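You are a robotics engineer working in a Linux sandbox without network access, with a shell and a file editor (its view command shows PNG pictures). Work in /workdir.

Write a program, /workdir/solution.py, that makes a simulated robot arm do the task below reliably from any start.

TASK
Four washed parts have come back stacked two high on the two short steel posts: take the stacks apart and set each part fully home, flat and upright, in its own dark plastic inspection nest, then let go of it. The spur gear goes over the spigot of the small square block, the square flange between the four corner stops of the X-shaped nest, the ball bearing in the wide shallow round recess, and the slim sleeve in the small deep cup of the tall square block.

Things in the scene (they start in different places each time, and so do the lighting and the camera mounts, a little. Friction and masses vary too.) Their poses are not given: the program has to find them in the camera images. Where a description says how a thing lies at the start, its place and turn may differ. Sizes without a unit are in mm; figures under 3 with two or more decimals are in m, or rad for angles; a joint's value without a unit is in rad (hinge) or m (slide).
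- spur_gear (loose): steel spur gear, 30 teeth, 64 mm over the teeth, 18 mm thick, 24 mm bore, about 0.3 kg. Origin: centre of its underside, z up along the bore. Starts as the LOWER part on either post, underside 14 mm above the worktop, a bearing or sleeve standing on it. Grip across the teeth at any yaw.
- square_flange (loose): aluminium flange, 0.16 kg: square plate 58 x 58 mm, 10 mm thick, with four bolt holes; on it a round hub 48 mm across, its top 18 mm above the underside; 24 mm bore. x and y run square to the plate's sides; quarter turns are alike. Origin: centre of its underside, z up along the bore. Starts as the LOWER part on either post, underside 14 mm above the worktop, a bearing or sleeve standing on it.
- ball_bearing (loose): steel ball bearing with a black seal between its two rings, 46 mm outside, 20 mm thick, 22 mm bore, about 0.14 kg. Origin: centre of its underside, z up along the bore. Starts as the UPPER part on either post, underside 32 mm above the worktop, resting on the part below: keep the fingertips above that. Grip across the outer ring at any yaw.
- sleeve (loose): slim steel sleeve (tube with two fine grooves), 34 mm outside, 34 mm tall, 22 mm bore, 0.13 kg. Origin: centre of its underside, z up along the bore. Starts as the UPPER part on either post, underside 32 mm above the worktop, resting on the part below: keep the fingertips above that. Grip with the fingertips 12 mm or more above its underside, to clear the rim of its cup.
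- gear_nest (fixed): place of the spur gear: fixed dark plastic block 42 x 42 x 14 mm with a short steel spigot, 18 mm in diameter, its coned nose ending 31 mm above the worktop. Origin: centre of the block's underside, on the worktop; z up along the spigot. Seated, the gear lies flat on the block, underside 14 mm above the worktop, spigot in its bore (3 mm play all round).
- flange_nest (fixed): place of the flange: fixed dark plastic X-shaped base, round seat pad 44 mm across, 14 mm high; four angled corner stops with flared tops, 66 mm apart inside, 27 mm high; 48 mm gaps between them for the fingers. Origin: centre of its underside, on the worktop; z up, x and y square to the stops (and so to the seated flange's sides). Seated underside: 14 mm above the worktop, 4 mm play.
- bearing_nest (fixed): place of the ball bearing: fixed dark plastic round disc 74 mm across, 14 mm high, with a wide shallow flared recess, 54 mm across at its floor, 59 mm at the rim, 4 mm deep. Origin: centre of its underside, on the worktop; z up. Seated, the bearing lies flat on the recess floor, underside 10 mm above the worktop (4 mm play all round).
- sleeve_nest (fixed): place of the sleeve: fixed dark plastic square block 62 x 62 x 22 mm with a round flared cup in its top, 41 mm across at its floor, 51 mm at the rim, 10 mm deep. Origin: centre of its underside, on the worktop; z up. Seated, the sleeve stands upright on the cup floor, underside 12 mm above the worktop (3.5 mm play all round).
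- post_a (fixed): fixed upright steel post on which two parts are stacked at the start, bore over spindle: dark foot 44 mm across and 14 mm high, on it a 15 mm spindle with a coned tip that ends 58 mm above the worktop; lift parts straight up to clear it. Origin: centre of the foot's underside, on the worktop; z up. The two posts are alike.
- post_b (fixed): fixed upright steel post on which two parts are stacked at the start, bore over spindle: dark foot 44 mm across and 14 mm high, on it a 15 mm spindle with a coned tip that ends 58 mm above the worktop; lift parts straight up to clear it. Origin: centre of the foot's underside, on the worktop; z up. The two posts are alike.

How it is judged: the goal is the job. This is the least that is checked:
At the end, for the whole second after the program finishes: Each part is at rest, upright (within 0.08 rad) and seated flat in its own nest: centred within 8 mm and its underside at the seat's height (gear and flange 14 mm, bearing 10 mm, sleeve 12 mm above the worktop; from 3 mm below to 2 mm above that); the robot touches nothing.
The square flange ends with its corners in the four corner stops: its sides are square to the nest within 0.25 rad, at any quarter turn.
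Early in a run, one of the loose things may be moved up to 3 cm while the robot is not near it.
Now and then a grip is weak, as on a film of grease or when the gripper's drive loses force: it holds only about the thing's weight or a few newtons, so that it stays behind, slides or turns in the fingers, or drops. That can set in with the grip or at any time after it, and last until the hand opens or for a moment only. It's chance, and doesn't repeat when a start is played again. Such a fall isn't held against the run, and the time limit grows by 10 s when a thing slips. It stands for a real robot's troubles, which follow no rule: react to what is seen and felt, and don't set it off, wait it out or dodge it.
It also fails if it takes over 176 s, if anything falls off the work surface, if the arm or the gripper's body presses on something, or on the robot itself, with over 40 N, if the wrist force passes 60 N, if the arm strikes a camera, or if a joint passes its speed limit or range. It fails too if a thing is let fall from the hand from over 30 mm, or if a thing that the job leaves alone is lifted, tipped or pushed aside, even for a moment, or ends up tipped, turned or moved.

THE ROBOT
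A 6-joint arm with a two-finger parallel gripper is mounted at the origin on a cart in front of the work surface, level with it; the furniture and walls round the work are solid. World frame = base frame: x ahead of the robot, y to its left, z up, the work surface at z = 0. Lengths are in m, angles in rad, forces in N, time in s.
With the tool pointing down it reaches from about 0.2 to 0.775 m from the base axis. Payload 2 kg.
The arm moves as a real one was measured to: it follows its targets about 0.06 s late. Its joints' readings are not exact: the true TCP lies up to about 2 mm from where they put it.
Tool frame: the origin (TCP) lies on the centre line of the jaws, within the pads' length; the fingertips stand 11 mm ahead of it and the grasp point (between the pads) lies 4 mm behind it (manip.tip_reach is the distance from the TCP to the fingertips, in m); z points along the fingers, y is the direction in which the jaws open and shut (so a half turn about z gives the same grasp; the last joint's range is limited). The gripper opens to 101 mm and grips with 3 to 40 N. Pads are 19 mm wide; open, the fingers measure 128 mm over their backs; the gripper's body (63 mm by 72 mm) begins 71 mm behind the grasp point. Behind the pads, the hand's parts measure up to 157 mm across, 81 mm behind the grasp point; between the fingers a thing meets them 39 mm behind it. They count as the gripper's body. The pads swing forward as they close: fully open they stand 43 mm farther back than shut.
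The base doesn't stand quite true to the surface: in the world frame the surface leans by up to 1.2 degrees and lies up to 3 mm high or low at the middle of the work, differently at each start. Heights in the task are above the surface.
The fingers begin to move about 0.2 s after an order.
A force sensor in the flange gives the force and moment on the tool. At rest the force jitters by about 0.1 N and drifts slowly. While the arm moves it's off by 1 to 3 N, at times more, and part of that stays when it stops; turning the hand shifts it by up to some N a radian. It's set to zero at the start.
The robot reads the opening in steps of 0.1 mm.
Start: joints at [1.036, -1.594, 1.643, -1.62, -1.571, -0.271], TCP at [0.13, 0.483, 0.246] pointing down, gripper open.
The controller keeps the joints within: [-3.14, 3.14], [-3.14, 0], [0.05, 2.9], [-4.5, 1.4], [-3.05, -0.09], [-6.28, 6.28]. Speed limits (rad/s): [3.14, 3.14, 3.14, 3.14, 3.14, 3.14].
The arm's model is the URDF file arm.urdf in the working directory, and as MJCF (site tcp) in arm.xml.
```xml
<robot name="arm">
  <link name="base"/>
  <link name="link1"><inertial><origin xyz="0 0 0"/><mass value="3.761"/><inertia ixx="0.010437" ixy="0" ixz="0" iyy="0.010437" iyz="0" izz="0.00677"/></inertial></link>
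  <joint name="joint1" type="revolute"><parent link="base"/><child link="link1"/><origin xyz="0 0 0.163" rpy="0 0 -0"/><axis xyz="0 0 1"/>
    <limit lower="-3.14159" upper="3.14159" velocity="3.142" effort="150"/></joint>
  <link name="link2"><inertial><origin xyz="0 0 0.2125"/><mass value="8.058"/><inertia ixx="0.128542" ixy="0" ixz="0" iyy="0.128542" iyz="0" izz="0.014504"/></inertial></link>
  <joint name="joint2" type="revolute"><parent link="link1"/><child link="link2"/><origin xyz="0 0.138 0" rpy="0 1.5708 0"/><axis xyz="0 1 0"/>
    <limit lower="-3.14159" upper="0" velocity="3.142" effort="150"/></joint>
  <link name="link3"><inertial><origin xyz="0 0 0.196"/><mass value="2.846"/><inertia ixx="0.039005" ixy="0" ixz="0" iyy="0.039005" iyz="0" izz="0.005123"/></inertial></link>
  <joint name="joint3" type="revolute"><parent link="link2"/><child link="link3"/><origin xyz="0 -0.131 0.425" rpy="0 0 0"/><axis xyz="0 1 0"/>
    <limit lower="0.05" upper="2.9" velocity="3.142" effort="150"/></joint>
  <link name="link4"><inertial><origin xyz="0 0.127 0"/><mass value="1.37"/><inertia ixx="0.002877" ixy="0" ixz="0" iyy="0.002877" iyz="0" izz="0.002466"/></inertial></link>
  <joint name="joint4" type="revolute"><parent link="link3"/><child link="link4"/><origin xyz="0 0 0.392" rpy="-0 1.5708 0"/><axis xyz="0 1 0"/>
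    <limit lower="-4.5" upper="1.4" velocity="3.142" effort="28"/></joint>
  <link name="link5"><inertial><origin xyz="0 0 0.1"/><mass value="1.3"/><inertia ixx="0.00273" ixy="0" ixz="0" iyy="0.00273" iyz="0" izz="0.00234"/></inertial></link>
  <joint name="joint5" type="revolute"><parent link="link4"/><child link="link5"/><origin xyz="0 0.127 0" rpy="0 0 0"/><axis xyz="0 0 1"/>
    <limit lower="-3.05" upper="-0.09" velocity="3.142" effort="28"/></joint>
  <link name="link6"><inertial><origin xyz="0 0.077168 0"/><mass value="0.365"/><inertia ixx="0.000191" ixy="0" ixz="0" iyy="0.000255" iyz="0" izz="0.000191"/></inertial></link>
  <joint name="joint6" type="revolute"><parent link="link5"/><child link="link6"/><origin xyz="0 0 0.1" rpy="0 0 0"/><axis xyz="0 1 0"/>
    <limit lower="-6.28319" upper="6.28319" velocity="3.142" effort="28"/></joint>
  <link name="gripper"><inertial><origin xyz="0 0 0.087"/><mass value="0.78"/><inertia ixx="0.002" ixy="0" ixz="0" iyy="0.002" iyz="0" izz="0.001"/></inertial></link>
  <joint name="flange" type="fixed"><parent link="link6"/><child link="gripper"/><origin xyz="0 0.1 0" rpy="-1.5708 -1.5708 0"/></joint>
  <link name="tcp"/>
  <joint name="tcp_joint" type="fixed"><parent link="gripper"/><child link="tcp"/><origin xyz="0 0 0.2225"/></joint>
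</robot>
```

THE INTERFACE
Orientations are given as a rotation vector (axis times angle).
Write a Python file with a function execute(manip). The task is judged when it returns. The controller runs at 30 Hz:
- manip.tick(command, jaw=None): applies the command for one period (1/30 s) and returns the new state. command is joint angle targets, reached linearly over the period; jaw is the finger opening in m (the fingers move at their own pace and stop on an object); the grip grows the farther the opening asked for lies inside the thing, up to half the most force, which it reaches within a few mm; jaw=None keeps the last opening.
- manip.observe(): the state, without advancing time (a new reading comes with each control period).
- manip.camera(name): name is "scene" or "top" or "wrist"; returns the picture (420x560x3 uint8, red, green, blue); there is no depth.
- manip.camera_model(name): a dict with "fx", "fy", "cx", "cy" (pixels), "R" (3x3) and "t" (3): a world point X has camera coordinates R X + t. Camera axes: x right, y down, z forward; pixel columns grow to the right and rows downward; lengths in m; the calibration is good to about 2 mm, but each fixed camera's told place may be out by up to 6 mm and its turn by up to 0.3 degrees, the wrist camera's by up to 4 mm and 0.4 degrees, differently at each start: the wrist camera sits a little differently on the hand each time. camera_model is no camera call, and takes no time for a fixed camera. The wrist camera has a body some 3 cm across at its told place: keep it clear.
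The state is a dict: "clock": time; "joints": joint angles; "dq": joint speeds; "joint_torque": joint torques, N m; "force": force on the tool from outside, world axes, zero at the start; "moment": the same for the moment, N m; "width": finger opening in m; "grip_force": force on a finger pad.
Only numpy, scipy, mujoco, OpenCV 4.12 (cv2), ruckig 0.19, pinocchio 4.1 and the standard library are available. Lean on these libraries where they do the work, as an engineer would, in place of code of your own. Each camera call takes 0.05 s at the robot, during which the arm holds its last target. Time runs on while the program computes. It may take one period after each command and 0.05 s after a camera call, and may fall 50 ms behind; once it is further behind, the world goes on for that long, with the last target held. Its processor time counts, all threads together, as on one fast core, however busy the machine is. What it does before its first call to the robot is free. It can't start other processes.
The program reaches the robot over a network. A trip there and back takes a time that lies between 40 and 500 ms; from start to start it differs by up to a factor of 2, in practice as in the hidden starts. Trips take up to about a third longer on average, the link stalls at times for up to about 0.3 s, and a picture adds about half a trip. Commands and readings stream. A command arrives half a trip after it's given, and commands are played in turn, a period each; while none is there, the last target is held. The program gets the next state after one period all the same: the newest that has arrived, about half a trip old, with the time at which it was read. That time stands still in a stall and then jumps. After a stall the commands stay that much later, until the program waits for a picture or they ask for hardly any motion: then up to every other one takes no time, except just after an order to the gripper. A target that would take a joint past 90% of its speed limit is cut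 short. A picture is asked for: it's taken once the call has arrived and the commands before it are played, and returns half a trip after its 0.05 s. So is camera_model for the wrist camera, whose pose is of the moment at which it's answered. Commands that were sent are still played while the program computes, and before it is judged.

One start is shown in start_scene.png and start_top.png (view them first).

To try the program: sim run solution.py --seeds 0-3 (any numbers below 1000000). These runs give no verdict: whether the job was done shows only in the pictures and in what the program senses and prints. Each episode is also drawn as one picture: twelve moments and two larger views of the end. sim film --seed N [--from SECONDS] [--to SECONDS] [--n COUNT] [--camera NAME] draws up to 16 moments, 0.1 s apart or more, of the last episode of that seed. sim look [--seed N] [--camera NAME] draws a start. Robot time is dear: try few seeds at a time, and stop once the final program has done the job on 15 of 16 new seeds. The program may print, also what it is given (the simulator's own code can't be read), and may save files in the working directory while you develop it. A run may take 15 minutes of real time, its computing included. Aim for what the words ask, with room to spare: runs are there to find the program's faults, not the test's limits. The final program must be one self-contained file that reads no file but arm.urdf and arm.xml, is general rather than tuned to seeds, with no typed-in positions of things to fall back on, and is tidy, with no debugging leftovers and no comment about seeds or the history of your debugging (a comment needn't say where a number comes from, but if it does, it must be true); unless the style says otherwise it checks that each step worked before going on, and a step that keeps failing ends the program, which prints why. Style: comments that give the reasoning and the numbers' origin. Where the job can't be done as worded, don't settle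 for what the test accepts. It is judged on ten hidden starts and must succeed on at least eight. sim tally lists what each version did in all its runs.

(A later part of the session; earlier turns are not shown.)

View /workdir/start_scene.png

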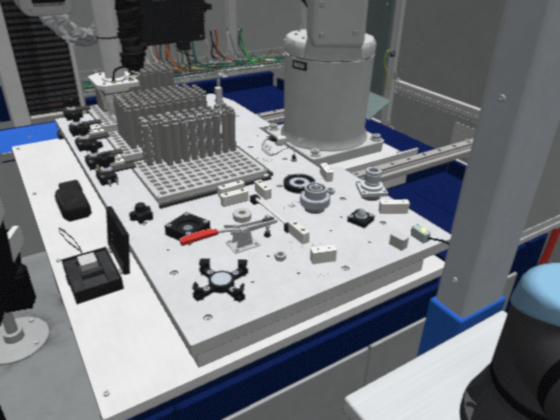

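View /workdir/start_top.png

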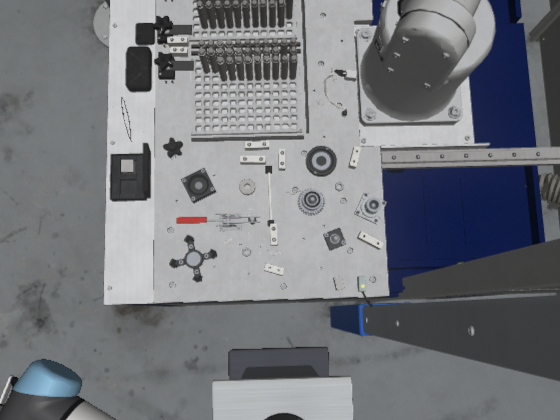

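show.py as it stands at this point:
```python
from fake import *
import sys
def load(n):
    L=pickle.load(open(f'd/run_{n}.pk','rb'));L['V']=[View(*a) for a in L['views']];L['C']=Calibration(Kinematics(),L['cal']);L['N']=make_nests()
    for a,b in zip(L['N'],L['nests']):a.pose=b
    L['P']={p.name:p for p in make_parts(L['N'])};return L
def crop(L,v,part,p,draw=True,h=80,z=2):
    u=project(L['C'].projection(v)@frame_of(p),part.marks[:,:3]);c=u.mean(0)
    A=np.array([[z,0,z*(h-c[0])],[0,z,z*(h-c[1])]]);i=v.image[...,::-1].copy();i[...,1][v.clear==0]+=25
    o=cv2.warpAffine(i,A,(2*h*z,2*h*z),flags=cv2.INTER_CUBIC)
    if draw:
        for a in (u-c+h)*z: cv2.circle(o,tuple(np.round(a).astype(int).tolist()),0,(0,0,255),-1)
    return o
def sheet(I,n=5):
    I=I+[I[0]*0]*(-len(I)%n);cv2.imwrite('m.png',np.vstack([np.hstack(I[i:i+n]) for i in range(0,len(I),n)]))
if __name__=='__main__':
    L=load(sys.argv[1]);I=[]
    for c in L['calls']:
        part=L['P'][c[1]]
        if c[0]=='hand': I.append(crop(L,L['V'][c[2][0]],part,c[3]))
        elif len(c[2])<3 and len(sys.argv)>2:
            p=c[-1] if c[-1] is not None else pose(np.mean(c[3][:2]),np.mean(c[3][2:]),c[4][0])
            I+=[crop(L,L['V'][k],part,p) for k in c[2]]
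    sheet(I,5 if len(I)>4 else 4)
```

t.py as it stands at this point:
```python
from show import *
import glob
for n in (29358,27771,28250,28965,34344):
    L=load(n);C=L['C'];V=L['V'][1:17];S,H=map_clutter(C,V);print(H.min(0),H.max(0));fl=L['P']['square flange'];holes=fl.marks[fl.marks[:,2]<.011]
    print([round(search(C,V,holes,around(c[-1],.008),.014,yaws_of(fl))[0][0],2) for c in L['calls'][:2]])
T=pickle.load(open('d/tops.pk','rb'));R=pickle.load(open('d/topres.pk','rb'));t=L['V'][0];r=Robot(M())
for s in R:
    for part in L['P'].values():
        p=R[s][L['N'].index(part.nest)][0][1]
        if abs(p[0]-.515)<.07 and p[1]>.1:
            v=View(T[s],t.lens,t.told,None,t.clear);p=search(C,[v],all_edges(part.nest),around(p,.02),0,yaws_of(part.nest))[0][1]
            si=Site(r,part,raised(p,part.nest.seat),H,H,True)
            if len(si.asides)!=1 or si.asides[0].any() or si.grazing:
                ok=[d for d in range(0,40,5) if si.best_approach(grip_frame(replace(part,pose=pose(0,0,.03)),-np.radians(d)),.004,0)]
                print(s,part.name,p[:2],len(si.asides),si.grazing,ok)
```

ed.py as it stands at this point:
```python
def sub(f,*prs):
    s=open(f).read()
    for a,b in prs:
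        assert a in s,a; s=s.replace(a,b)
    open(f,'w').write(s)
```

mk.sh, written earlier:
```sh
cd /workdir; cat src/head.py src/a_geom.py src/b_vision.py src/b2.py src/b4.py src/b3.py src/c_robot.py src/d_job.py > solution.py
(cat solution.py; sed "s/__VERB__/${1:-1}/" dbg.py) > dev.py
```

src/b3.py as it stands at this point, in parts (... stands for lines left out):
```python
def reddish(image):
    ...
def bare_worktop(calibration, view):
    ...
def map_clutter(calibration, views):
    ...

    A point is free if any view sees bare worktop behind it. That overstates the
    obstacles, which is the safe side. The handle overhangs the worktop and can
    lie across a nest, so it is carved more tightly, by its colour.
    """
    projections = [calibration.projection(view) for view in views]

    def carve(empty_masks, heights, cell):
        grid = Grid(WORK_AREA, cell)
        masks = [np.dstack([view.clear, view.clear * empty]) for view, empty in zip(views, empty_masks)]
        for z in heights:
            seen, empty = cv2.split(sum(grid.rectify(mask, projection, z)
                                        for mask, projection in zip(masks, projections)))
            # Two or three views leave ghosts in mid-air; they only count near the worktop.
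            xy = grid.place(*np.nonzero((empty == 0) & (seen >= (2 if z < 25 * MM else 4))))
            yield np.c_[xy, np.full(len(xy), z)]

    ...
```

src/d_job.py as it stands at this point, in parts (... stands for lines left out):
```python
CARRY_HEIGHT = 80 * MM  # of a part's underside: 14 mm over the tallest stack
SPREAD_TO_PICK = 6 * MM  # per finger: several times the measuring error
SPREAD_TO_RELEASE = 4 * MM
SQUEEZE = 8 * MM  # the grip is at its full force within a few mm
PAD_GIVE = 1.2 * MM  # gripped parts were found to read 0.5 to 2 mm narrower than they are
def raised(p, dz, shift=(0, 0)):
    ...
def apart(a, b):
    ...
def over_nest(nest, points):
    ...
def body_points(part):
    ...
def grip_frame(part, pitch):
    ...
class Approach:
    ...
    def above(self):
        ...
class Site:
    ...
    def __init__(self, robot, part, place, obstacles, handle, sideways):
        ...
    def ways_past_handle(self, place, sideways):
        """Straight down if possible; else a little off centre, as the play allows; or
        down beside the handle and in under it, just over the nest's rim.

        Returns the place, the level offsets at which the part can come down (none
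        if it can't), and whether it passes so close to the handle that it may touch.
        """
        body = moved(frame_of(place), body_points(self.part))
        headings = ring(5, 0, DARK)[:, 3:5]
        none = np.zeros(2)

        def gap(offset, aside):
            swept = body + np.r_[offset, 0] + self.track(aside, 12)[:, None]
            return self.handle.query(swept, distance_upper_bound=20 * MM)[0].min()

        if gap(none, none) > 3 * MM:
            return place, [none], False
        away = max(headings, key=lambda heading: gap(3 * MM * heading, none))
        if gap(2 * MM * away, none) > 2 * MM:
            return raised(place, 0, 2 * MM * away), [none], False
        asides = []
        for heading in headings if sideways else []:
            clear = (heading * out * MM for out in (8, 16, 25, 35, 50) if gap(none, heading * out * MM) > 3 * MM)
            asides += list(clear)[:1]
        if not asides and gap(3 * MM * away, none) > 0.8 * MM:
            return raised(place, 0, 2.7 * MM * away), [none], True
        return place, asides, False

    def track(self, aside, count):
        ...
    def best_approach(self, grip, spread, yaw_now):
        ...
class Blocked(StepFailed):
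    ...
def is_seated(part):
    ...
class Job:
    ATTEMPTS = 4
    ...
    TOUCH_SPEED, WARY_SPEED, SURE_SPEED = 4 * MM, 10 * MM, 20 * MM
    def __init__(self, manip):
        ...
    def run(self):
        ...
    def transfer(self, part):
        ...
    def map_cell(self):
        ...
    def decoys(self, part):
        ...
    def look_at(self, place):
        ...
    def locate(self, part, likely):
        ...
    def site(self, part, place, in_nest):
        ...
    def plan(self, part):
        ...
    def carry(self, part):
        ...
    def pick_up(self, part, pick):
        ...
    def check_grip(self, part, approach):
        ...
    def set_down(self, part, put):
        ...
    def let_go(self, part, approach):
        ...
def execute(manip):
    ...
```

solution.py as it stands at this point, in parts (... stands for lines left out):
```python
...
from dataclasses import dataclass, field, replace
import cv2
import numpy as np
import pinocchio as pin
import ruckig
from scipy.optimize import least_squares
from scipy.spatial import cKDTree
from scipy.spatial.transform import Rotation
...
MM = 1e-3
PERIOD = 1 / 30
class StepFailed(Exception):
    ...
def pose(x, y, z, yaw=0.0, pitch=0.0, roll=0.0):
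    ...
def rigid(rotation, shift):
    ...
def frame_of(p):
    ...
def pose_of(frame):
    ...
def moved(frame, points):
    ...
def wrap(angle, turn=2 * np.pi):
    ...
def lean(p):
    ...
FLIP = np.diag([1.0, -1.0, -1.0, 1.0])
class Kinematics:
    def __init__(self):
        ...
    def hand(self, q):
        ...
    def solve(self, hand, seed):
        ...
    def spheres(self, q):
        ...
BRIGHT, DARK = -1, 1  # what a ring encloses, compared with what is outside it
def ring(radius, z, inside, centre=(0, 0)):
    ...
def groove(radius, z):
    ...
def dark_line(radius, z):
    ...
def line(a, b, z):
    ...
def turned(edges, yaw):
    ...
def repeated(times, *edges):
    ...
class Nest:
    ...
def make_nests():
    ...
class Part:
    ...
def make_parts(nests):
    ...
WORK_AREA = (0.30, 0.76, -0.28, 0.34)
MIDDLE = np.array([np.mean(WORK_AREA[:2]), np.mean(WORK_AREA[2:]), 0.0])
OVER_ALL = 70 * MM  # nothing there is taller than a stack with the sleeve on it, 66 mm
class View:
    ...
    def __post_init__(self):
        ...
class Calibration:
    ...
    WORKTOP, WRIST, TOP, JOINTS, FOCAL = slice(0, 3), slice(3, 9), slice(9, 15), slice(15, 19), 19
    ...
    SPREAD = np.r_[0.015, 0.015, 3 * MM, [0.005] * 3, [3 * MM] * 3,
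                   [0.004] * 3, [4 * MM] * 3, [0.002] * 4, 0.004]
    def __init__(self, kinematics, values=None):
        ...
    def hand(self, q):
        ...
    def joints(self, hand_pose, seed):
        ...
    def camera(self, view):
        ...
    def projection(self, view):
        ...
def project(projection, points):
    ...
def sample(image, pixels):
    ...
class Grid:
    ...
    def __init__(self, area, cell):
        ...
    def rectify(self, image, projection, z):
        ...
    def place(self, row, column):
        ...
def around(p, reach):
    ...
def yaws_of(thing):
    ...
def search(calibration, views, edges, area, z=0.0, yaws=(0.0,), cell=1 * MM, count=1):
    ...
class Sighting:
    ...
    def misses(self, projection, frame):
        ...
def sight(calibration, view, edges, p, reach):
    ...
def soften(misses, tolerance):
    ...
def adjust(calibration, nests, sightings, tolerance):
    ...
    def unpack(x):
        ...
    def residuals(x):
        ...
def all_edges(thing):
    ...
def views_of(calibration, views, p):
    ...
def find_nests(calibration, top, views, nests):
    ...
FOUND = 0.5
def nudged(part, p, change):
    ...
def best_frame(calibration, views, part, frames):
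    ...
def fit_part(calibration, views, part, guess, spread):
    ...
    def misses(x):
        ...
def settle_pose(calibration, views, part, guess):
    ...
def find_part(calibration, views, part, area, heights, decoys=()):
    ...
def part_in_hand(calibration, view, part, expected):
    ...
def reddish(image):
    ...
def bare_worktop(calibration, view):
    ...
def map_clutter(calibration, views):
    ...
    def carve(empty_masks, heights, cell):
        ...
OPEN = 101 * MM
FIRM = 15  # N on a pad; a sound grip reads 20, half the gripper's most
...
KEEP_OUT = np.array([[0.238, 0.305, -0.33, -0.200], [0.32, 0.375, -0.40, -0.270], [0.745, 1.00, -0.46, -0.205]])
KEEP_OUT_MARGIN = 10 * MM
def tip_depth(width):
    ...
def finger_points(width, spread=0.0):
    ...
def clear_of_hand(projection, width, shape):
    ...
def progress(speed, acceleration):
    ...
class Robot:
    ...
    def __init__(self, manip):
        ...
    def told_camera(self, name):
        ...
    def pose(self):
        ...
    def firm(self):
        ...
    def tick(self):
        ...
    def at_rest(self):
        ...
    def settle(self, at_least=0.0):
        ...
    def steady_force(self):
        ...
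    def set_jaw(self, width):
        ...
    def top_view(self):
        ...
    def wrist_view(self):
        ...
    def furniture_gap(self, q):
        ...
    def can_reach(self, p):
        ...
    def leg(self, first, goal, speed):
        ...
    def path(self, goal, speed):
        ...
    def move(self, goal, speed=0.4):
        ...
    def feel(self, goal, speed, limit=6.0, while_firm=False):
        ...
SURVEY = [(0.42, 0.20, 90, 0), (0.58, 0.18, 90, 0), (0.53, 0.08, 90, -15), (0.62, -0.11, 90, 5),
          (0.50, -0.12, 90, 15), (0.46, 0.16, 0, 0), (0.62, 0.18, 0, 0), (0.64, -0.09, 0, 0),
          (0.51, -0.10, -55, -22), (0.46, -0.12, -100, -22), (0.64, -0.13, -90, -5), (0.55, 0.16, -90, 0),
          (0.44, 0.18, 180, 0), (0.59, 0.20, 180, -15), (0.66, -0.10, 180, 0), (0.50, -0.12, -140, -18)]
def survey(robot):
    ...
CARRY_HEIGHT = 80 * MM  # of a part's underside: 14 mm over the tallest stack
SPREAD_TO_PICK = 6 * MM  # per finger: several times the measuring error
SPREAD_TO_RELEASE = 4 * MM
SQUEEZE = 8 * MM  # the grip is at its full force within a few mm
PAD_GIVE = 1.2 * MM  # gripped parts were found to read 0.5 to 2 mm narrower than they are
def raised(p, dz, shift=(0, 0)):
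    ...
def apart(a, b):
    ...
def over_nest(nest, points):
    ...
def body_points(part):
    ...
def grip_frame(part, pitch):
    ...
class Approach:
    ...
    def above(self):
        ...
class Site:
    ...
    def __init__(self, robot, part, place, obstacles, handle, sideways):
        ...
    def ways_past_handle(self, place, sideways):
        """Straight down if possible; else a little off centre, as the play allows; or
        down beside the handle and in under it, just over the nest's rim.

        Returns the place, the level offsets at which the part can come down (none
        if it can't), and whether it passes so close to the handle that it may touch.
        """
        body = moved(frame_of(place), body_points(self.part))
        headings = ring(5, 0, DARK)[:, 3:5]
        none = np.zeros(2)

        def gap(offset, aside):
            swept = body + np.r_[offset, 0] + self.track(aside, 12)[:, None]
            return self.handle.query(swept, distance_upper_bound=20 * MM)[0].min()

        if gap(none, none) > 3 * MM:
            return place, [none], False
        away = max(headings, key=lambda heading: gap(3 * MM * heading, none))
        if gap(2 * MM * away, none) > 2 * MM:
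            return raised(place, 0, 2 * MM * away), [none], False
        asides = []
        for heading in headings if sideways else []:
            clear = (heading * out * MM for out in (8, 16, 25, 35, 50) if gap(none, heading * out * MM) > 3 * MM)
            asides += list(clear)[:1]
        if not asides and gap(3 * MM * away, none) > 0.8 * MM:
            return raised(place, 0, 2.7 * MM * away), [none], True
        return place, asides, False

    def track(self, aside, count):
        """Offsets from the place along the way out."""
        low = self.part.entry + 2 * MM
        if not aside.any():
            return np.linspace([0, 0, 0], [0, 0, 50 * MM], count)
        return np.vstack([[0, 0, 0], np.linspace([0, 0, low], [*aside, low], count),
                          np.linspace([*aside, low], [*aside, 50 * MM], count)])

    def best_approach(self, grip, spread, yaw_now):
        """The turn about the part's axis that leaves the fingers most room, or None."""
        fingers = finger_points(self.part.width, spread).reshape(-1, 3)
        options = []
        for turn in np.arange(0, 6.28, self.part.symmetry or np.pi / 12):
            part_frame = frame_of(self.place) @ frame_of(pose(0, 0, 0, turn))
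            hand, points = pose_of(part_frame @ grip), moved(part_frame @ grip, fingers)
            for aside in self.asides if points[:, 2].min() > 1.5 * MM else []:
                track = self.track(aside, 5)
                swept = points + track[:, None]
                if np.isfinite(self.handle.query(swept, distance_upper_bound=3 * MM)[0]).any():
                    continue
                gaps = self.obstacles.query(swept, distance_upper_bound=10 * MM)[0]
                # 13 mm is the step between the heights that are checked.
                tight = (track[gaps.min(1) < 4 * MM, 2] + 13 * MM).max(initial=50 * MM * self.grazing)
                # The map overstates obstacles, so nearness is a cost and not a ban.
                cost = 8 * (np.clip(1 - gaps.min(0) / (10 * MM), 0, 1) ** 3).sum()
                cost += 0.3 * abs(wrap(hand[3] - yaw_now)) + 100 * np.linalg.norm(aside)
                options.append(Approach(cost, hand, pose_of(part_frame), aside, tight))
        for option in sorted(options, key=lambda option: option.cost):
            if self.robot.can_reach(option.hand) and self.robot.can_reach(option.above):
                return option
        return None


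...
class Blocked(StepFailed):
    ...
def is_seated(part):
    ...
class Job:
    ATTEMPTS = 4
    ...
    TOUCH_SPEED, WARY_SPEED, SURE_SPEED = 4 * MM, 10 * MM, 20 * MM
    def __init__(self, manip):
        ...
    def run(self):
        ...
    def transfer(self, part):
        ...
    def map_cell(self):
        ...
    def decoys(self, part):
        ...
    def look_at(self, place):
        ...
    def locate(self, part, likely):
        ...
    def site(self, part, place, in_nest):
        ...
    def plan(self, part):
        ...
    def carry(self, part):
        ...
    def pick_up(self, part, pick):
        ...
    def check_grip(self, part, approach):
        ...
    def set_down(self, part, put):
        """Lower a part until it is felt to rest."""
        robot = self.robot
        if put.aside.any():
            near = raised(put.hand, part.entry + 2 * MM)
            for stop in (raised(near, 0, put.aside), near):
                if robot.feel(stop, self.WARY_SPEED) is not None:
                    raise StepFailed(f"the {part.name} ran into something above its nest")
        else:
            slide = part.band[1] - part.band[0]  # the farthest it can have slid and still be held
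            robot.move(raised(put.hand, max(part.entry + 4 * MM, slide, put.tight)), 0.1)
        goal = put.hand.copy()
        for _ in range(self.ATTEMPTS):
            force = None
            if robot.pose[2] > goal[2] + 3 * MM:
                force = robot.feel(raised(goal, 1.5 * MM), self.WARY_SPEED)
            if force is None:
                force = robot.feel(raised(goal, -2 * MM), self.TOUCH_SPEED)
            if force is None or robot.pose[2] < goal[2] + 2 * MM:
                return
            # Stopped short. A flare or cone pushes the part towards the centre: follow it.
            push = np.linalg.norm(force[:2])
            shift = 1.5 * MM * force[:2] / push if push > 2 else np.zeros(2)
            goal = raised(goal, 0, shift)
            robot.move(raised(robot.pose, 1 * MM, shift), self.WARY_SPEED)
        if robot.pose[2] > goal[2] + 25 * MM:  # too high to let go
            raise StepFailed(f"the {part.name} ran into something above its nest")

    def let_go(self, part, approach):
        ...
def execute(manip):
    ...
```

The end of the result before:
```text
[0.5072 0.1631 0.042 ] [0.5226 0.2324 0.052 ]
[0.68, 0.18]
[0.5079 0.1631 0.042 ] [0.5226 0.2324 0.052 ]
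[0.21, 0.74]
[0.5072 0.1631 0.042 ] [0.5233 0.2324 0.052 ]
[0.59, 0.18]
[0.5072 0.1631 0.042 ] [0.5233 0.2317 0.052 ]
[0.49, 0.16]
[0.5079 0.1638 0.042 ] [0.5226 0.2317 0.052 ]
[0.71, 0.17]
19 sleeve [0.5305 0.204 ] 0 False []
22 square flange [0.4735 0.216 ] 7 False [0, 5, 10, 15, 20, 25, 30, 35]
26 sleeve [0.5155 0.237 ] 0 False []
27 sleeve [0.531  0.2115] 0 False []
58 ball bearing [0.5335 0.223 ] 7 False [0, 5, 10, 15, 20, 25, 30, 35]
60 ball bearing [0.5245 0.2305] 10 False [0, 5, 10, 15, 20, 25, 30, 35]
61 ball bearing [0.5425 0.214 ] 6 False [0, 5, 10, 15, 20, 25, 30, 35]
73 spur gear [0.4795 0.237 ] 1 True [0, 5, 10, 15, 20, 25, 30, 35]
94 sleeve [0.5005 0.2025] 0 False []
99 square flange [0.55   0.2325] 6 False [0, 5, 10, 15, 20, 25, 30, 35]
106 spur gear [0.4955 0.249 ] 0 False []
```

```bash
cd /workdir; cat > t.py <<'E'
from show import *
L=load(34344);C=L['C'];im,k=O['scene'];K=np.array([[k['fx'],0,k['cx']],[0,k['fy'],k['cy']],[0,0,1]])
v=View(im,K,np.linalg.inv(rigid(k['R'],k['t'])),None,np.ones((420,560),np.uint8));P=K@np.c_[k['R'],k['t']]@C.to_base
val=C.values.copy();val[9:15]=0;C0=Calibration(C.kinematics,val);D=[]
for n in L['N']:
    s,p=search(C0,[v],n.marks,around(n.pose,.02),0,[n.pose[3]],.0007)[0];d=project(P,p[:3])-project(P,n.pose[:3]);print(n.name,s,d);D.append(d)
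d=np.median(D,0);a=im.astype(np.float32);red=a[...,0]-a[...,1];z=np.arange(.03,.07,.0005)
for y in (.17,.19,.21,.225):
    g=sample(red,(project(P,np.c_[0*z+.515,0*z+y,z])+d)[None])[0];q=z[g>g.max()*.35];print(y,q.min(),q.max())
# tangent lines from the wrist views
for n in (34344,29358,28965):
  L=load(n);C=L['C']
  for y in (.175,.2,.225):
    A=[];B=[]
    for v in L['V'][1:17]:
        x=np.arange(.49,.54,.0001);u=project(C.projection(v),np.c_[x,0*x+y,0*x+.049])[None]
        if sample(v.clear,u).min()==0:continue
        a=v.image.astype(np.float32);g=sample((a[...,0]-a[...,1])/(a[...,0]+10),u)[0];q=x[g>.5*g.max()];e=C.camera(v)[:3,3];t=(e[0]-.515)/(e[2]-.049)
        A.append(t);B.append((q.mean(),np.ptp(q)))
    A=np.array(A);B=np.array(B);f=np.polyfit(A,B[:,0],1);print(n,y,'centre z',round(.049-f[0],4),sorted(zip(abs(A).round(2).tolist(),(B[:,1]*1e3).round(1).tolist())))
E
python3 t.py
```

```text
gear nest 0.34635376930236816 [-0.7862  1.1151]
flange nest 0.26879894733428955 [-1.5253  1.8907]
bearing nest 0.4488747715950012 [-1.7335  0.9315]
sleeve nest 0.3020162284374237 [-1.0322  1.2674]
0.17 0.04050000000000001 0.05450000000000002
0.19 0.04100000000000001 0.058000000000000024
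0.21 0.04050000000000001 0.058500000000000024
0.225 0.04000000000000001 0.05700000000000002
34344 0.175 centre z 0.0478 [(0.07, 14.3), (0.08, 14.3), (0.1, 14.3), (0.11, 14.4), (0.27, 15.8), (0.36, 15.9), (0.67, 17.0), (0.73, 17.7)]
34344 0.2 centre z 0.0486 [(0.07, 15.9), (0.08, 15.7), (0.1, 15.7), (0.11, 15.4), (0.27, 17.0), (0.36, 18.1), (0.67, 19.7), (0.73, 20.5)]
34344 0.225 centre z 0.0472 [(0.07, 14.1), (0.08, 13.9), (0.1, 13.6), (0.11, 14.0), (0.27, 15.2), (0.36, 16.8), (0.67, 18.5), (0.73, 18.4)]
29358 0.175 centre z 0.0474 [(0.1, 14.8), (0.13, 14.5), (0.14, 14.6), (0.15, 14.5), (0.31, 15.9), (0.33, 15.3), (0.61, 17.2), (0.78, 18.2)]
29358 0.2 centre z 0.0478 [(0.1, 16.2), (0.13, 16.0), (0.14, 16.0), (0.15, 16.1), (0.31, 17.4), (0.33, 17.7), (0.61, 19.2), (0.78, 20.6)]
29358 0.225 centre z 0.0468 [(0.1, 14.1), (0.13, 13.9), (0.14, 13.8), (0.15, 13.8), (0.31, 15.3), (0.33, 16.6), (0.61, 17.4), (0.78, 19.5)]
28965 0.175 centre z 0.0473 [(0.1, 14.5), (0.12, 14.1), (0.12, 14.9), (0.15, 14.5), (0.3, 16.2), (0.34, 15.7), (0.62, 17.6), (0.76, 18.7)]
28965 0.2 centre z 0.048 [(0.1, 15.6), (0.12, 15.6), (0.12, 15.9), (0.15, 15.8), (0.3, 17.3), (0.34, 17.6), (0.62, 19.8), (0.76, 19.8)]
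28965 0.225 centre z 0.0468 [(0.1, 13.9), (0.12, 13.7), (0.12, 13.9), (0.15, 14.1), (0.3, 15.4), (0.34, 16.8), (0.62, 19.4), (0.76, 18.6)]
```

```bash
cd /workdir; python3 - <<'E'
from ed import sub
s=open('src/b3.py').read()
i=s.index("    def carve(")
s=s[:i]+'''    def carve(grid, empty_masks, heights):
        """For each height, the mask of the cells that stay filled."""
        masks = [np.dstack([view.clear, view.clear * empty]) for view, empty in zip(views, empty_masks)]
        for z in heights:
            seen, empty = cv2.split(sum(grid.rectify(mask, projection, z)
                                        for mask, projection in zip(masks, projections)))
            # Two or three views leave ghosts in mid-air; they only count near the worktop.
            yield (empty == 0) & (seen >= (2 if z < 25 * MM else 4))

    def cloud(grid, layers, heights):
        return np.vstack([np.c_[grid.place(*np.nonzero(layer)), np.full(layer.sum(), z)]
                          for layer, z in zip(layers, heights)])

    coarse, fine = Grid(WORK_AREA, 2 * MM), Grid(WORK_AREA, 0.7 * MM)
    heights = np.arange(6 * MM, OVER_ALL, 2 * MM)
    solid = cloud(coarse, carve(coarse, [bare_worktop(calibration, view) for view in views], heights), heights)
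    # From above, only the handle's widest slice is carved truly. Its section, 13 mm
    # thick with rounded corners, was measured in slanting pictures.
    not_red = [~reddish(view.image) for view in views]
    areas = np.array([layer.sum() for layer in carve(coarse, not_red, heights)])
    middle = heights[areas >= 0.7 * areas.max()].mean()
    inset = fine.cell * cv2.distanceTransform(next(carve(fine, not_red, [middle])).astype(np.uint8), cv2.DIST_L2, 3)
    offsets = np.array([-6.5, -5, -3, -1, 1, 3, 5, 6.5]) * MM
    return solid, cloud(fine, [inset > max(0, abs(dz) - 3 * MM) for dz in offsets], middle + offsets)
'''
open('src/b3.py','w').write(s)
sub('src/d_job.py',("heading * out * MM) > 3 * MM)","heading * out * MM) > 2 * MM)"))
E
sh mk.sh 0; sim run dev.py --seeds 60,99,73,19
```

```text
seed 60: ran (116.85 s, 5.24 s of it while the program computed)
  peaks (forces smoothed over 0.04 s; joint_speed as a share of its limit): {'wrist_N': 12.54, 'joint_speed': 0.56}
  printed:
    32.4  plan ball bearing [ 0.659 -0.15   0.044 -1.309  0.   ] c0.6   [ 0.525  0.231  0.021 -1.842  0.   ] c2.7  [0.0125 0.0217]
    57.1 ball bearing: seated, 0.2 mm off centre
    60.0  plan sleeve [ 0.564 -0.049  0.056 -1.833 -0.262] c0.0   [ 0.567 -0.213  0.035 -1.778 -0.262] c0.0  
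    64.2 sleeve: the grip weakened or slipped
    76.8 sleeve: seated, 0.1 mm off centre
    79.0  plan spur gear [ 0.564 -0.048  0.015 -2.356  0.   ] c0.1   [ 0.614  0.16   0.015 -2.411  0.   ] c0.0  
    96.7 spur gear: seated, 0.1 mm off centre
    100.0  plan square flange [ 0.659 -0.151  0.016 -1.159 -0.262] c0.1   [ 0.44  -0.099  0.015 -1.485 -0.262] c0.1  
    115.4 square flange: seated, 0.2 mm off centre
    115.4 All four parts are seated.
    115.4 d/run_31362.pk
seed 99: ran (87.84 s, 4.62 s of it while the program computed)
  peaks (forces smoothed over 0.04 s; joint_speed as a share of its limit): {'wrist_N': 11.43, 'joint_speed': 0.55}
  printed:
    31.5  plan ball bearing [ 0.602 -0.202  0.045 -1.833 -0.175] c0.4   [ 0.633 -0.118  0.023 -1.799 -0.175] c0.0  
    46.9 ball bearing: seated, 0.1 mm off centre
    49.7  plan sleeve [ 0.406  0.133  0.054 -2.094 -0.087] c0.2   [ 0.508 -0.09   0.034 -2.151 -0.087] c0.0  
    65.0 sleeve: seated, 0.1 mm off centre
    67.7  plan spur gear [ 0.407  0.133  0.015 -2.094  0.   ] c0.2   [ 0.576 -0.023  0.015 -1.878  0.   ] c0.1  
    83.1 spur gear: seated, 0.2 mm off centre
    86.2 Stopped: the square flange can't be moved to its nest: the clamp's handle is in the way
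    86.2 d/run_28843.pk
seed 73: ran (111.62 s, 5.05 s of it while the program computed)
  peaks (forces smoothed over 0.04 s; joint_speed as a share of its limit): {'wrist_N': 14.8, 'joint_speed': 0.57}
  printed:
    31.6  plan ball bearing [ 0.582 -0.182  0.045 -2.356 -0.175] c0.4   [ 0.692 -0.119  0.023 -2.317 -0.175] c0.0  
    47.9 ball bearing: seated, 0.1 mm off centre
    50.6  plan sleeve [ 0.544 -0.073  0.054 -1.833 -0.087] c0.0   [ 0.44  -0.065  0.034 -1.821 -0.087] c0.0  
    65.8 sleeve: seated, 0.1 mm off centre
    68.2  plan spur gear [ 0.544 -0.073  0.015  2.88  -0.   ] c0.0   [ 0.477  0.238  0.015  2.141 -0.   ] c1.6 T50 
    72.7 spur gear: the grip weakened or slipped
    90.8 spur gear: seated, 2.7 mm off centre
    94.3  plan square flange [ 0.583 -0.182  0.015 -1.513 -0.175] c0.3   [ 0.636  0.172  0.014 -0.387 -0.175] c0.3  
    110.2 square flange: seated, 0.2 mm off centre
    110.2 All four parts are seated.
    110.2 d/run_26216.pk
seed 19: ran (81.07 s, 4.79 s of it while the program computed)
  peaks (forces smoothed over 0.04 s; joint_speed as a share of its limit): {'wrist_N': 15.63, 'joint_speed': 0.56}
  printed:
    35.1  plan ball bearing [ 0.571 -0.176  0.045 -2.356 -0.175] c0.4   [ 0.683 -0.103  0.023 -2.437 -0.175] c0.0  
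    52.7 ball bearing: seated, 0.1 mm off centre
    60.5  plan square flange [ 0.571 -0.176  0.014 -1.493 -0.175] c0.5   [ 0.537 -0.052  0.014 -1.426 -0.175] c32.2 T38 
    79.6 square flange: seated, 0.0 mm off centre
    79.6 Stopped: the sleeve can't be moved to its nest: the clamp's handle is in the way; the spur gear is still under the sleeve
    79.6 d/run_28725.pk
seed 19 drawn, picture: /workdir/pics/film_31_19.png
seed 60 drawn, picture: /workdir/pics/film_31_60.png
seed 73 drawn, picture: /workdir/pics/film_31_73.png
seed 99 drawn, picture: /workdir/pics/film_31_99.png
4 run
```

```bash
cd /workdir; python3 - <<'E'
from ed import sub
sub('src/d_job.py',("heading * out * MM) > 2 * MM)","heading * out * MM) > SKIM)"),("entry + 2 * MM","entry + SKIM"),("SQUEEZE = ","SKIM = 1.3 * MM  # over a nest's rim and under the handle: the flange has 4 mm for both\nSQUEEZE = "))
E
sh mk.sh 0; sim run solution.py --seeds 99,202
```

View /workdir/pics/film_31_60.png

```text
seed 99: ran (114.87 s, 4.47 s of it while the program computed)
  peaks (forces smoothed over 0.04 s; joint_speed as a share of its limit): {'wrist_N': 11.17, 'joint_speed': 0.56}
  printed:
    ball bearing: seated, 0.2 mm off centre
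    sleeve: seated, 0.1 mm off centre
    spur gear: seated, 0.1 mm off centre
    square flange: seated, 2.1 mm off centre
    All four parts are seated.
seed 202: ran (125.72 s, 5.13 s of it while the program computed)
  peaks (forces smoothed over 0.04 s; joint_speed as a share of its limit): {'wrist_N': 15.36, 'joint_speed': 0.55}
  printed:
    ball bearing: seated, 0.1 mm off centre
    sleeve: the grip weakened or slipped
    sleeve: seated, 0.1 mm off centre
    spur gear: seated, 0.2 mm off centre
    square flange: the grip weakened or slipped
    square flange: seated, 0.2 mm off centre
    All four parts are seated.
seed 99 drawn, picture: /workdir/pics/film_33_99.png
seed 202 drawn, picture: /workdir/pics/film_33_202.png
2 run
```

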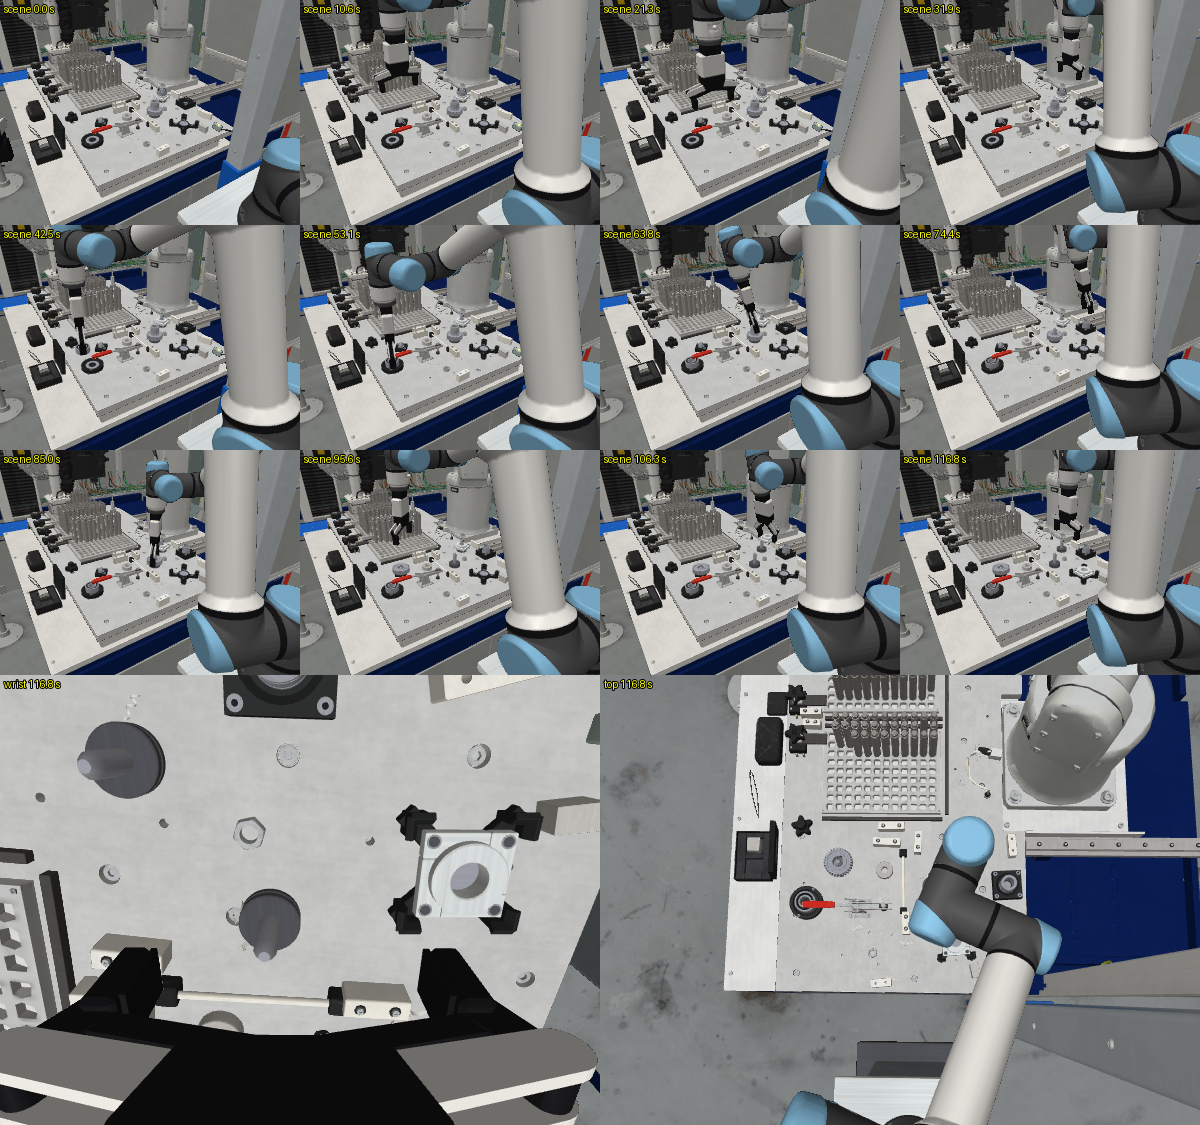

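```bash
cd /workdir; python3 - <<'E'
from ed import sub
sub('src/d_job.py',("headings = ring(5, 0, DARK)[:, 3:5]","headings = turned(ring(5, 0, DARK), place[3])[:, 3:5]  # twelve, counted from the nest's sides"),
("                track = self.track(aside, 5)\n","""                if abs(aside @ (part_frame @ grip)[:2, 1]) > spread - 1.5 * MM:
                    continue  # leaving that way, a finger would brush the seated part
                track = self.track(aside, 5)
"""))
E
sh mk.sh 0; sim run solution.py --seeds 99,58
```

```bash
cd /workdir; sed -n '1,/^# -* planning/p' solution.py | sed -n '120,250p;470,700p'
```

```text
seed 99: ran (122.92 s, 4.66 s of it while the program computed)
  peaks (forces smoothed over 0.04 s; joint_speed as a share of its limit): {'wrist_N': 15.7, 'joint_speed': 0.56}
  printed:
    ball bearing: the grip weakened or slipped
    ball bearing: seated, 0.2 mm off centre
    sleeve: seated, 0.1 mm off centre
    spur gear: the grip weakened or slipped
    spur gear: seated, 0.2 mm off centre
    square flange: seated, 0.2 mm off centre
    All four parts are seated.
seed 58: ran (124.81 s, 4.91 s of it while the program computed)
  peaks (forces smoothed over 0.04 s; joint_speed as a share of its limit): {'wrist_N': 14.91, 'joint_speed': 0.55}
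  printed:
    ball bearing: seated, 0.4 mm off centre
    sleeve: seated, 0.0 mm off centre
    spur gear: seated, 0.2 mm off centre
    square flange: seated, 0.2 mm off centre
    All four parts are seated.
seed 58 drawn, picture: /workdir/pics/film_35_58.png
seed 99 drawn, picture: /workdir/pics/film_35_99.png
2 run
```

```text
# Each row is a point on an edge (x, y, z), the direction across the edge from
# dark to bright (nx, ny), and 1 if it lies on an outer wall, where it shows from
# one side only. Outlines and heights are from the task; the inserts, screw
# heads, seal, grooves, chamfers and bolt holes were measured in wrist pictures.

BRIGHT, DARK = -1, 1  # what a ring encloses, compared with what is outside it


def ring(radius, z, inside, centre=(0, 0)):
    angle = np.linspace(0, 2 * np.pi, max(8, int(2.5 * radius)), endpoint=False)
    out = np.c_[np.cos(angle), np.sin(angle)]
    return np.c_[(centre + radius * out) * MM, np.full(len(out), z * MM), inside * out, np.zeros(len(out))]


def groove(radius, z):
    """A fine bright line round an outer wall."""
    return np.vstack([ring(radius - 0.6, z, DARK), ring(radius + 0.6, z, BRIGHT)]) + [0, 0, 0, 0, 0, 1]


def dark_line(radius, z):
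    """A fine dark line on a flat face."""
    return np.vstack([ring(radius - 0.7, z, BRIGHT), ring(radius + 0.7, z, DARK)])


def line(a, b, z):
    """An edge from a to b that is bright on its right."""
    along = np.subtract(b, a)
    length = np.linalg.norm(along)
    count = int(length / 3) + 1
    across = np.tile([along[1] / length, -along[0] / length], (count, 1))
    return np.c_[np.linspace(a, b, count) * MM, np.full(count, z * MM), across, np.zeros(count)]


def turned(edges, yaw):
    turn = np.array([[np.cos(yaw), np.sin(yaw)], [-np.sin(yaw), np.cos(yaw)]])
    return np.c_[edges[:, :2] @ turn, edges[:, 2], edges[:, 3:5] @ turn, edges[:, 5]]


def repeated(times, *edges):
    return np.vstack([turned(np.vstack(edges), 2 * np.pi * i / times) for i in range(times)])


@dataclass(eq=False)
class Nest:
    name: str
    marks: np.ndarray    # flat, crisp edges: good for measuring
    outline: np.ndarray  # merges with the dark side walls: only good for finding
    symmetry: float      # the turn after which it looks the same; 0 if round
    seat: float
    pose: np.ndarray = None


def make_nests():
    return [
        Nest("gear nest", np.vstack([ring(11.5, 14.5, BRIGHT), repeated(2, ring(4.8, 14.5, BRIGHT, (15.3, 15.3)))]),
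             repeated(4, line((21, -19), (21, 19), 14)), np.pi, 14 * MM),
        Nest("flange nest", np.vstack([ring(16.5, 14, BRIGHT), repeated(4, ring(5, 10, BRIGHT, (21.5, 21.5)))]),
             repeated(4, line((22, -6), (22, 6), 14), line((22, 11), (33, 22), 10), line((22, 33), (11, 22), 10),
                      line((39, 25), (39, 38), 22), line((38, 39), (25, 39), 22)), np.pi / 2, 14 * MM),
        Nest("bearing nest", np.vstack([ring(12.4, 10, DARK), ring(22.5, 10, BRIGHT)]), ring(37, 14, DARK), 0, 10 * MM),
        Nest("sleeve nest", np.vstack([ring(9, 12, BRIGHT), repeated(4, ring(4.5, 22, BRIGHT, (25, 25)))]),
             repeated(4, line((31, -29), (31, 29), 22)), np.pi / 2, 12 * MM)]


@dataclass(eq=False)
class Part:
    name: str
    nest: Nest
    marks: np.ndarray
    outline: np.ndarray
    symmetry: float
    width: float   # between the pads
    height: float
    band: tuple    # the pads' lowest point and the gripped face's top, above the underside
    entry: float   # how far above the seat the nest's rim, stops or spigot end
    start: float   # height of the underside in the stack
    showing: float = 1.0  # share of the marks that show at best: fine lines fade on one side
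    pose: np.ndarray = None


def make_parts(nests):
    """In the order of work: the two upper parts, then the two lower ones.

    The bands keep the fingertips 3 to 4 mm above the rims of the bearing's and
    sleeve's nests; the flange's plate overhangs its seat, so they may pass below it.
    """
    gear_nest, flange_nest, bearing_nest, sleeve_nest = nests
    none = np.zeros((0, 6))
    return [
        Part("ball bearing", bearing_nest,
             np.vstack([ring(11, 19.2, DARK), ring(14, 19.2, BRIGHT), ring(19.1, 19.2, DARK)]), none,
             0, 46 * MM, 20 * MM, (7 * MM, 20 * MM), 4 * MM, 32 * MM),
        Part("sleeve", sleeve_nest, np.vstack([ring(11.1, 32.6, DARK), groove(17, 7.5), groove(17, 27.5)]),
             dark_line(16.8, 32.6),
             0, 34 * MM, 34 * MM, (14 * MM, 34 * MM), 10 * MM, 32 * MM),
        Part("spur gear", gear_nest,
             np.vstack([ring(12, 17, DARK), dark_line(18.8, 17.5), dark_line(24.2, 17.5)]), ring(28, 17.5, BRIGHT),
             0, 64 * MM, 18 * MM, (3 * MM, 18 * MM), 17 * MM, 14 * MM, showing=0.8),
        Part("square flange", flange_nest,
             np.vstack([ring(12, 17, DARK), repeated(4, ring(4, 10, DARK, (23.1, 23.1)))]),
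             np.vstack([ring(23.5, 17.5, BRIGHT), repeated(4, line((28.5, 24), (28.5, -24), 10)[::2])]),
             np.pi / 2, 58 * MM, 18 * MM, (-2 * MM, 10 * MM), 13 * MM, 14 * MM)]


# ------------------------------------------------------------------ vision

# The stretch of worktop that is searched: x from, x to, y from, y to.
WORK_AREA = (0.30, 0.76, -0.28, 0.34)
MIDDLE = np.array([np.mean(WORK_AREA[:2]), np.mean(WORK_AREA[2:]), 0.0])
OVER_ALL = 70 * MM  # nothing there is taller than a stack with the sleeve on it, 66 mm


@dataclass(eq=False)
class View:
    image: np.ndarray
    lens: np.ndarray   # 3 x 3 camera matrix
    told: np.ndarray   # told camera frame: on the hand (wrist) or on the base (fixed)
    q: np.ndarray      # joint angles; None for a fixed camera
    clear: np.ndarray  # 1 where the robot's own hand does not block the picture
    grey: np.ndarray = field(init=False)

    def __post_init__(self):
        # Scaled so that the bright worktop is about 1, whatever the lighting.
        grey = cv2.cvtColor(self.image, cv2.COLOR_RGB2GRAY).astype(np.float32)
        self.grey = cv2.GaussianBlur(grey, (0, 0), 0.7) / np.percentile(grey[::4, ::4], 85).astype(np.float32)


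class Calibration:
    """What the robot isn't told exactly, as corrections to what it is told."""

    WORKTOP, WRIST, TOP, JOINTS, FOCAL = slice(0, 3), slice(3, 9), slice(9, 15), slice(15, 19), 19
        calibration, miss = adjust(calibration, nests, sightings, 0.5)
    if miss > 0.4:
        raise StepFailed(f"the cameras could not be calibrated (edges {miss:.2f} pixels off)")
    return calibration


# --------------------------------------------------------- measuring parts

# The share of a part's marks that must be seen where its pose puts them. In trials,
# true poses scored over 0.6, and poses on bare worktop or clutter under 0.3.
FOUND = 0.5


def nudged(part, p, change):
    """A part's frame after a change (shift, rotation vector about its top face's centre),
    or its frames after each of many."""
    frame, change = frame_of(p), np.asarray(change)
    result = np.tile(frame, change.shape[:-1] + (1, 1))
    result[..., :3, :3] = Rotation.from_rotvec(change[..., 3:]).as_matrix() @ frame[:3, :3]
    result[..., :3, 3] += change[..., :3] + part.height * (frame[:3, 2] - result[..., :3, 2])
    return result


def best_frame(calibration, views, part, frames):
    """Of many trial frames, the one whose edges lie best on the pictures' edges."""
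    edges = all_edges(part)
    step = 0.8 * MM * np.c_[edges[:, 3:5], np.zeros(len(edges))]
    frames, score = np.array(frames), 0
    for view in views:
        cameras = (calibration.projection(view) @ frames).transpose(0, 2, 1)
        rays = [side @ cameras[:, :3] + cameras[:, 3:] for side in (edges[:, :3] - step, edges[:, :3] + step)]
        dark, bright = (ray[..., :2] / ray[..., 2:] for ray in rays)
        rise = (sample(view.grey, bright) - sample(view.grey, dark)) * sample(view.clear, dark)
        score = score + (rise / (np.abs(rise) + 0.08)).mean(1)
    return frames[np.argmax(score)]


def fit_part(calibration, views, part, guess, spread):
    """Refine a pose, given how far off it may be (x, y, z, tilt).
    Returns the pose, and the share of the marks that agree with it."""
    scale = np.r_[spread, spread[3], 0.2 if part.symmetry else 0]
    # Light on a chamfer shifts an edge towards its dark side, which would pass for
    # a change of distance. So each level of marks has a shift of its own to fit.
    levels = np.unique(part.marks[:, 2])
    x = np.zeros(6 + len(levels))
    projections = [calibration.projection(view) for view in views]

    def misses(x):
        frame = nudged(part, guess, x[:6] * scale)
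        return np.concatenate([s.misses(projection, frame) + 0.5 * x[6 + np.searchsorted(levels, s.points[:, 2])]
                               for s, projection in zip(sightings, projections)])

    for reach in (3.0, 2.0):
        p = pose_of(nudged(part, guess, x[:6] * scale))
        sightings = [sight(calibration, view, part.marks, p, reach) for view in views]
        x = least_squares(lambda x: np.r_[soften(misses(x), reach / 4), 0.5 * x], x, max_nfev=20, ftol=1e-4).x
    # A pose must not score well just because it puts most marks out of sight.
    least = np.where(part.marks[:, 5], 0.12, 0.5).sum() * len(views)
    expected = part.showing * max(sum(s.expected for s in sightings), least)
    return pose_of(nudged(part, guess, x[:6] * scale)), (np.abs(misses(x)) < 0.8).sum() / expected


def settle_pose(calibration, views, part, guess):
    """Refine a level guess. A part at rest is nearly always level, so a
    tilt is believed only if it explains clearly more of the marks."""
    place = (3 * MM, 3 * MM, 4 * MM)
    level, level_share = fit_part(calibration, views, part, guess, (*place, 0))
    tilted = [fit_part(calibration, views, part, level, (*place, 0.1))]
    if level_share < 0.75:
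        steps, angles = np.array([-2, 0, 2]) * MM, np.linspace(-0.6, 0.6, 13)
        frames = nudged(part, level, [(x, y, z, a, b, 0) for x in steps for y in steps for z in 2 * steps
                                      for a in angles for b in angles if np.hypot(a, b) < 0.65])
        guess = pose_of(best_frame(calibration, views, part, frames))
        tilted.append(fit_part(calibration, views, part, guess, (*place, 0.1)))
    p, share = max(tilted, key=lambda fit: fit[1])
    return (p, share) if lean(p) > 0.06 and share > level_share + 0.1 else (level, level_share)


def find_part(calibration, views, part, area, heights, decoys=()):
    """The pose of a part that stands, or leans by up to 35 degrees, in an area; else None.

    `decoys` are the known places of other round holes that could pass for its bore.
    """
    proposals = [match for z in heights
                 for match in search(calibration, views, all_edges(part), area, z, yaws_of(part), 1.25 * MM, 3)]
    proposals.sort(key=lambda match: -match[0])
    best, best_share, tried = None, FOUND, []
    for _, guess in proposals:
        seeing = views_of(calibration, views, guess)
        if len(seeing) < 2 or any(np.linalg.norm(guess[:3] - other) < 8 * MM for other in tried):
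            continue
        tried.append(guess[:3])
        p, share = settle_pose(calibration, seeing, part, guess)
        top = moved(frame_of(p), np.array([0, 0, part.height]))
        if share > best_share and p[2] > -3 * MM and all(np.linalg.norm(top - decoy) > 10 * MM for decoy in decoys):
            best, best_share = p, share
        if best_share > 0.7 or len(tried) == 6:
            break
    return best


def part_in_hand(calibration, view, part, expected):
    """Where a held part is, if it has slid or turned in the fingers.

    Returns `expected` itself if it hasn't, and None if it can't be made out.
    One view gives depth poorly, but a part slides the way it is pulled: down.
    """
    # Past the near half of the bore's rim, the camera sees whatever lies below the hand.
    eye = moved(np.linalg.inv(frame_of(expected)), calibration.camera(view)[:3, 3])
    in_bore = np.linalg.norm(part.marks[:, :2], axis=1) < 13 * MM
    near = part.marks[:, :2] @ eye[:2] > 4 * MM * np.linalg.norm(eye[:2])
    part = replace(part, marks=part.marks[~(in_bore & near)])
    spread = (0.7 * MM, 0.7 * MM, 4 * MM)
    p, share = fit_part(calibration, [view], part, expected, (*spread, 0))
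    guesses = [p]
    if share < 0.8:
        ahead, hinge = calibration.hand(view.q)[:3, :2].T
        frames = nudged(part, expected, [(*(ahead * out + [0, 0, up]) * MM, *hinge * turn) for up in range(-18, 5, 2)
                                         for out in range(-6, 7, 2) for turn in np.linspace(-0.7, 0.7, 15)])
        guesses.append(pose_of(best_frame(calibration, [view], part, frames)))
    # A ring looks alike leaning to either side of the line of sight: favour small turns.
    fits = [fit_part(calibration, [view], part, guess, (*spread, 0.1)) for guess in guesses]
    other, other_share = max(fits, key=lambda fit: fit[1] - 0.3 * lean(fit[0]))
    if other_share - 0.3 * lean(other) > share + 0.25:
        p, share = other, other_share
    if share < FOUND:
        return None
    change = pose_of(np.linalg.inv(frame_of(expected)) @ frame_of(p))
    unmoved = np.linalg.norm(change[:2]) < 2 * MM and abs(change[2]) < 3.5 * MM and lean(change) < 0.09
    before, after = (project(calibration.projection(view) @ frame_of(at), part.marks[:, :3]) for at in (expected, p))
    # A chamfer is 2.5 pixels wide here, and the light decides which of its edges shows.
    doubtful = np.linalg.norm(after - before, axis=1).mean() < 2.5 and lean(change) < 0.15
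    return expected if unmoved or doubtful else p


# ----------------------------------------------------------------- clutter

def reddish(image):
    red, green, blue = cv2.split(cv2.blur(image, (3, 3)).astype(np.int16))
    return red > 1.4 * np.maximum(green, blue) + 10


def bare_worktop(calibration, view):
    """Mask of the pixels that show nothing but the worktop.

    Its colour changes slowly over a picture, so a smooth surface is fitted to it;
    whatever departs from that, or has an edge, may be an obstacle.
    """
    colour = np.log(cv2.GaussianBlur(view.image.astype(np.float32), (0, 0), 1.0) + 10)
    rows, columns = np.indices(view.clear.shape, np.float32)
    u, v = columns / columns.max() - 0.5, rows / rows.max() - 0.5
    terms = np.stack([u ** i * v ** j for i in range(4) for j in range(4 - i)], -1)
    spots = MIDDLE + np.mgrid[-0.18:0.18:0.005, -0.26:0.26:0.005, 0:1].reshape(3, -1).T
    pixels = project(calibration.projection(view), spots)
    in_sight = sample(cv2.erode(view.clear, None, borderValue=0), pixels[None])[0] > 0
    column, row = np.round(pixels[in_sight]).astype(int).T
    known, basis = colour[row, column], terms[row, column]
    error = known - np.median(known, axis=0)
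    for limit in (0.15, 0.08, 0.05, 0.04, 0.04):
        close = np.abs(error).max(1) < limit
        weights = np.linalg.lstsq(basis[close], known[close], rcond=1e-3)[0]
        error = known - basis @ weights
    error = colour - (terms.reshape(-1, len(weights)) @ weights).reshape(colour.shape)
    shade = error.mean(2)
    tint = cv2.blur(error[..., 0] - error[..., 2], (3, 3))
    edge = cv2.magnitude(cv2.Sobel(shade, -1, 1, 0), cv2.Sobel(shade, -1, 0, 1))
    thing = ((np.abs(shade) > 0.07) | (np.abs(tint) > 0.04) | (edge > 0.12)).astype(np.uint8)
    # Steel is about as grey as the worktop: bridge the gaps between its edges.
    thing = cv2.morphologyEx(thing, cv2.MORPH_CLOSE, cv2.getStructuringElement(cv2.MORPH_ELLIPSE, (11, 11)))
    return (thing == 0) | (tint < -0.6)  # deep blue is the machine bed, far below the worktop's edge


def map_clutter(calibration, views):
    """Two point clouds by space carving: all obstacles, and the clamp's red handle.

    A point is free if any view sees bare worktop behind it. That overstates the
    obstacles, which is the safe side. The handle overhangs the worktop and can
    lie across a nest, so it is carved more tightly, by its colour.
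    """
    projections = [calibration.projection(view) for view in views]

    def carve(grid, empty_masks, heights):
        """For each height, the mask of the cells that stay filled."""
        masks = [np.dstack([view.clear, view.clear * empty]) for view, empty in zip(views, empty_masks)]
        for z in heights:
            seen, empty = cv2.split(sum(grid.rectify(mask, projection, z)
                                        for mask, projection in zip(masks, projections)))
            # Two or three views leave ghosts in mid-air; they only count near the worktop.
            yield (empty == 0) & (seen >= (2 if z < 25 * MM else 4))

    def cloud(grid, layers, heights):
        return np.vstack([np.c_[grid.place(*np.nonzero(layer)), np.full(layer.sum(), z)]
                          for layer, z in zip(layers, heights)])

    coarse, fine = Grid(WORK_AREA, 2 * MM), Grid(WORK_AREA, 0.7 * MM)
    heights = np.arange(6 * MM, OVER_ALL, 2 * MM)
    solid = cloud(coarse, carve(coarse, [bare_worktop(calibration, view) for view in views], heights), heights)
    # From above, only the handle's widest slice is carved truly. Its section, 13 mm
    # thick with rounded corners, was measured in slanting pictures.
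    not_red = [~reddish(view.image) for view in views]
    areas = np.array([layer.sum() for layer in carve(coarse, not_red, heights)])
    middle = heights[areas >= 0.7 * areas.max()].mean()
    inset = fine.cell * cv2.distanceTransform(next(carve(fine, not_red, [middle])).astype(np.uint8), cv2.DIST_L2, 3)
    offsets = np.array([-6.5, -5, -3, -1, 1, 3, 5, 6.5]) * MM
    return solid, cloud(fine, [inset > max(0, abs(dz) - 3 * MM) for dz in offsets], middle + offsets)


# ------------------------------------------------------------------- robot

OPEN = 101 * MM
FIRM = 15  # N on a pad; a sound grip reads 20, half the gripper's most

# The cell's tall furniture as keep-out columns (x from, x to, y from, y to): the
# door post, triangulated from the two fixed cameras; the upright beside it and
# the neighbouring robot's foot plate, both read off the top camera's picture.
KEEP_OUT = np.array([[0.238, 0.305, -0.33, -0.200], [0.32, 0.375, -0.40, -0.270], [0.745, 1.00, -0.46, -0.205]])
KEEP_OUT_MARGIN = 10 * MM


def tip_depth(width):
    """How far the fingertips stand beyond the TCP at a given opening.

    11 mm when shut. They swing on links of 55 mm, 3.2 mm off centre: that gives
    the task's 43 mm, and agrees with wrist pictures of the openings in between.
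    """
    link, offset = 55 * MM, 3.2 * MM
    return 11 * MM - link + np.sqrt(link ** 2 - (width / 2 + offset) ** 2)


def finger_points(width, spread=0.0):
    """Points on the fingers in the hand frame, indexed [side, slice, point].
```

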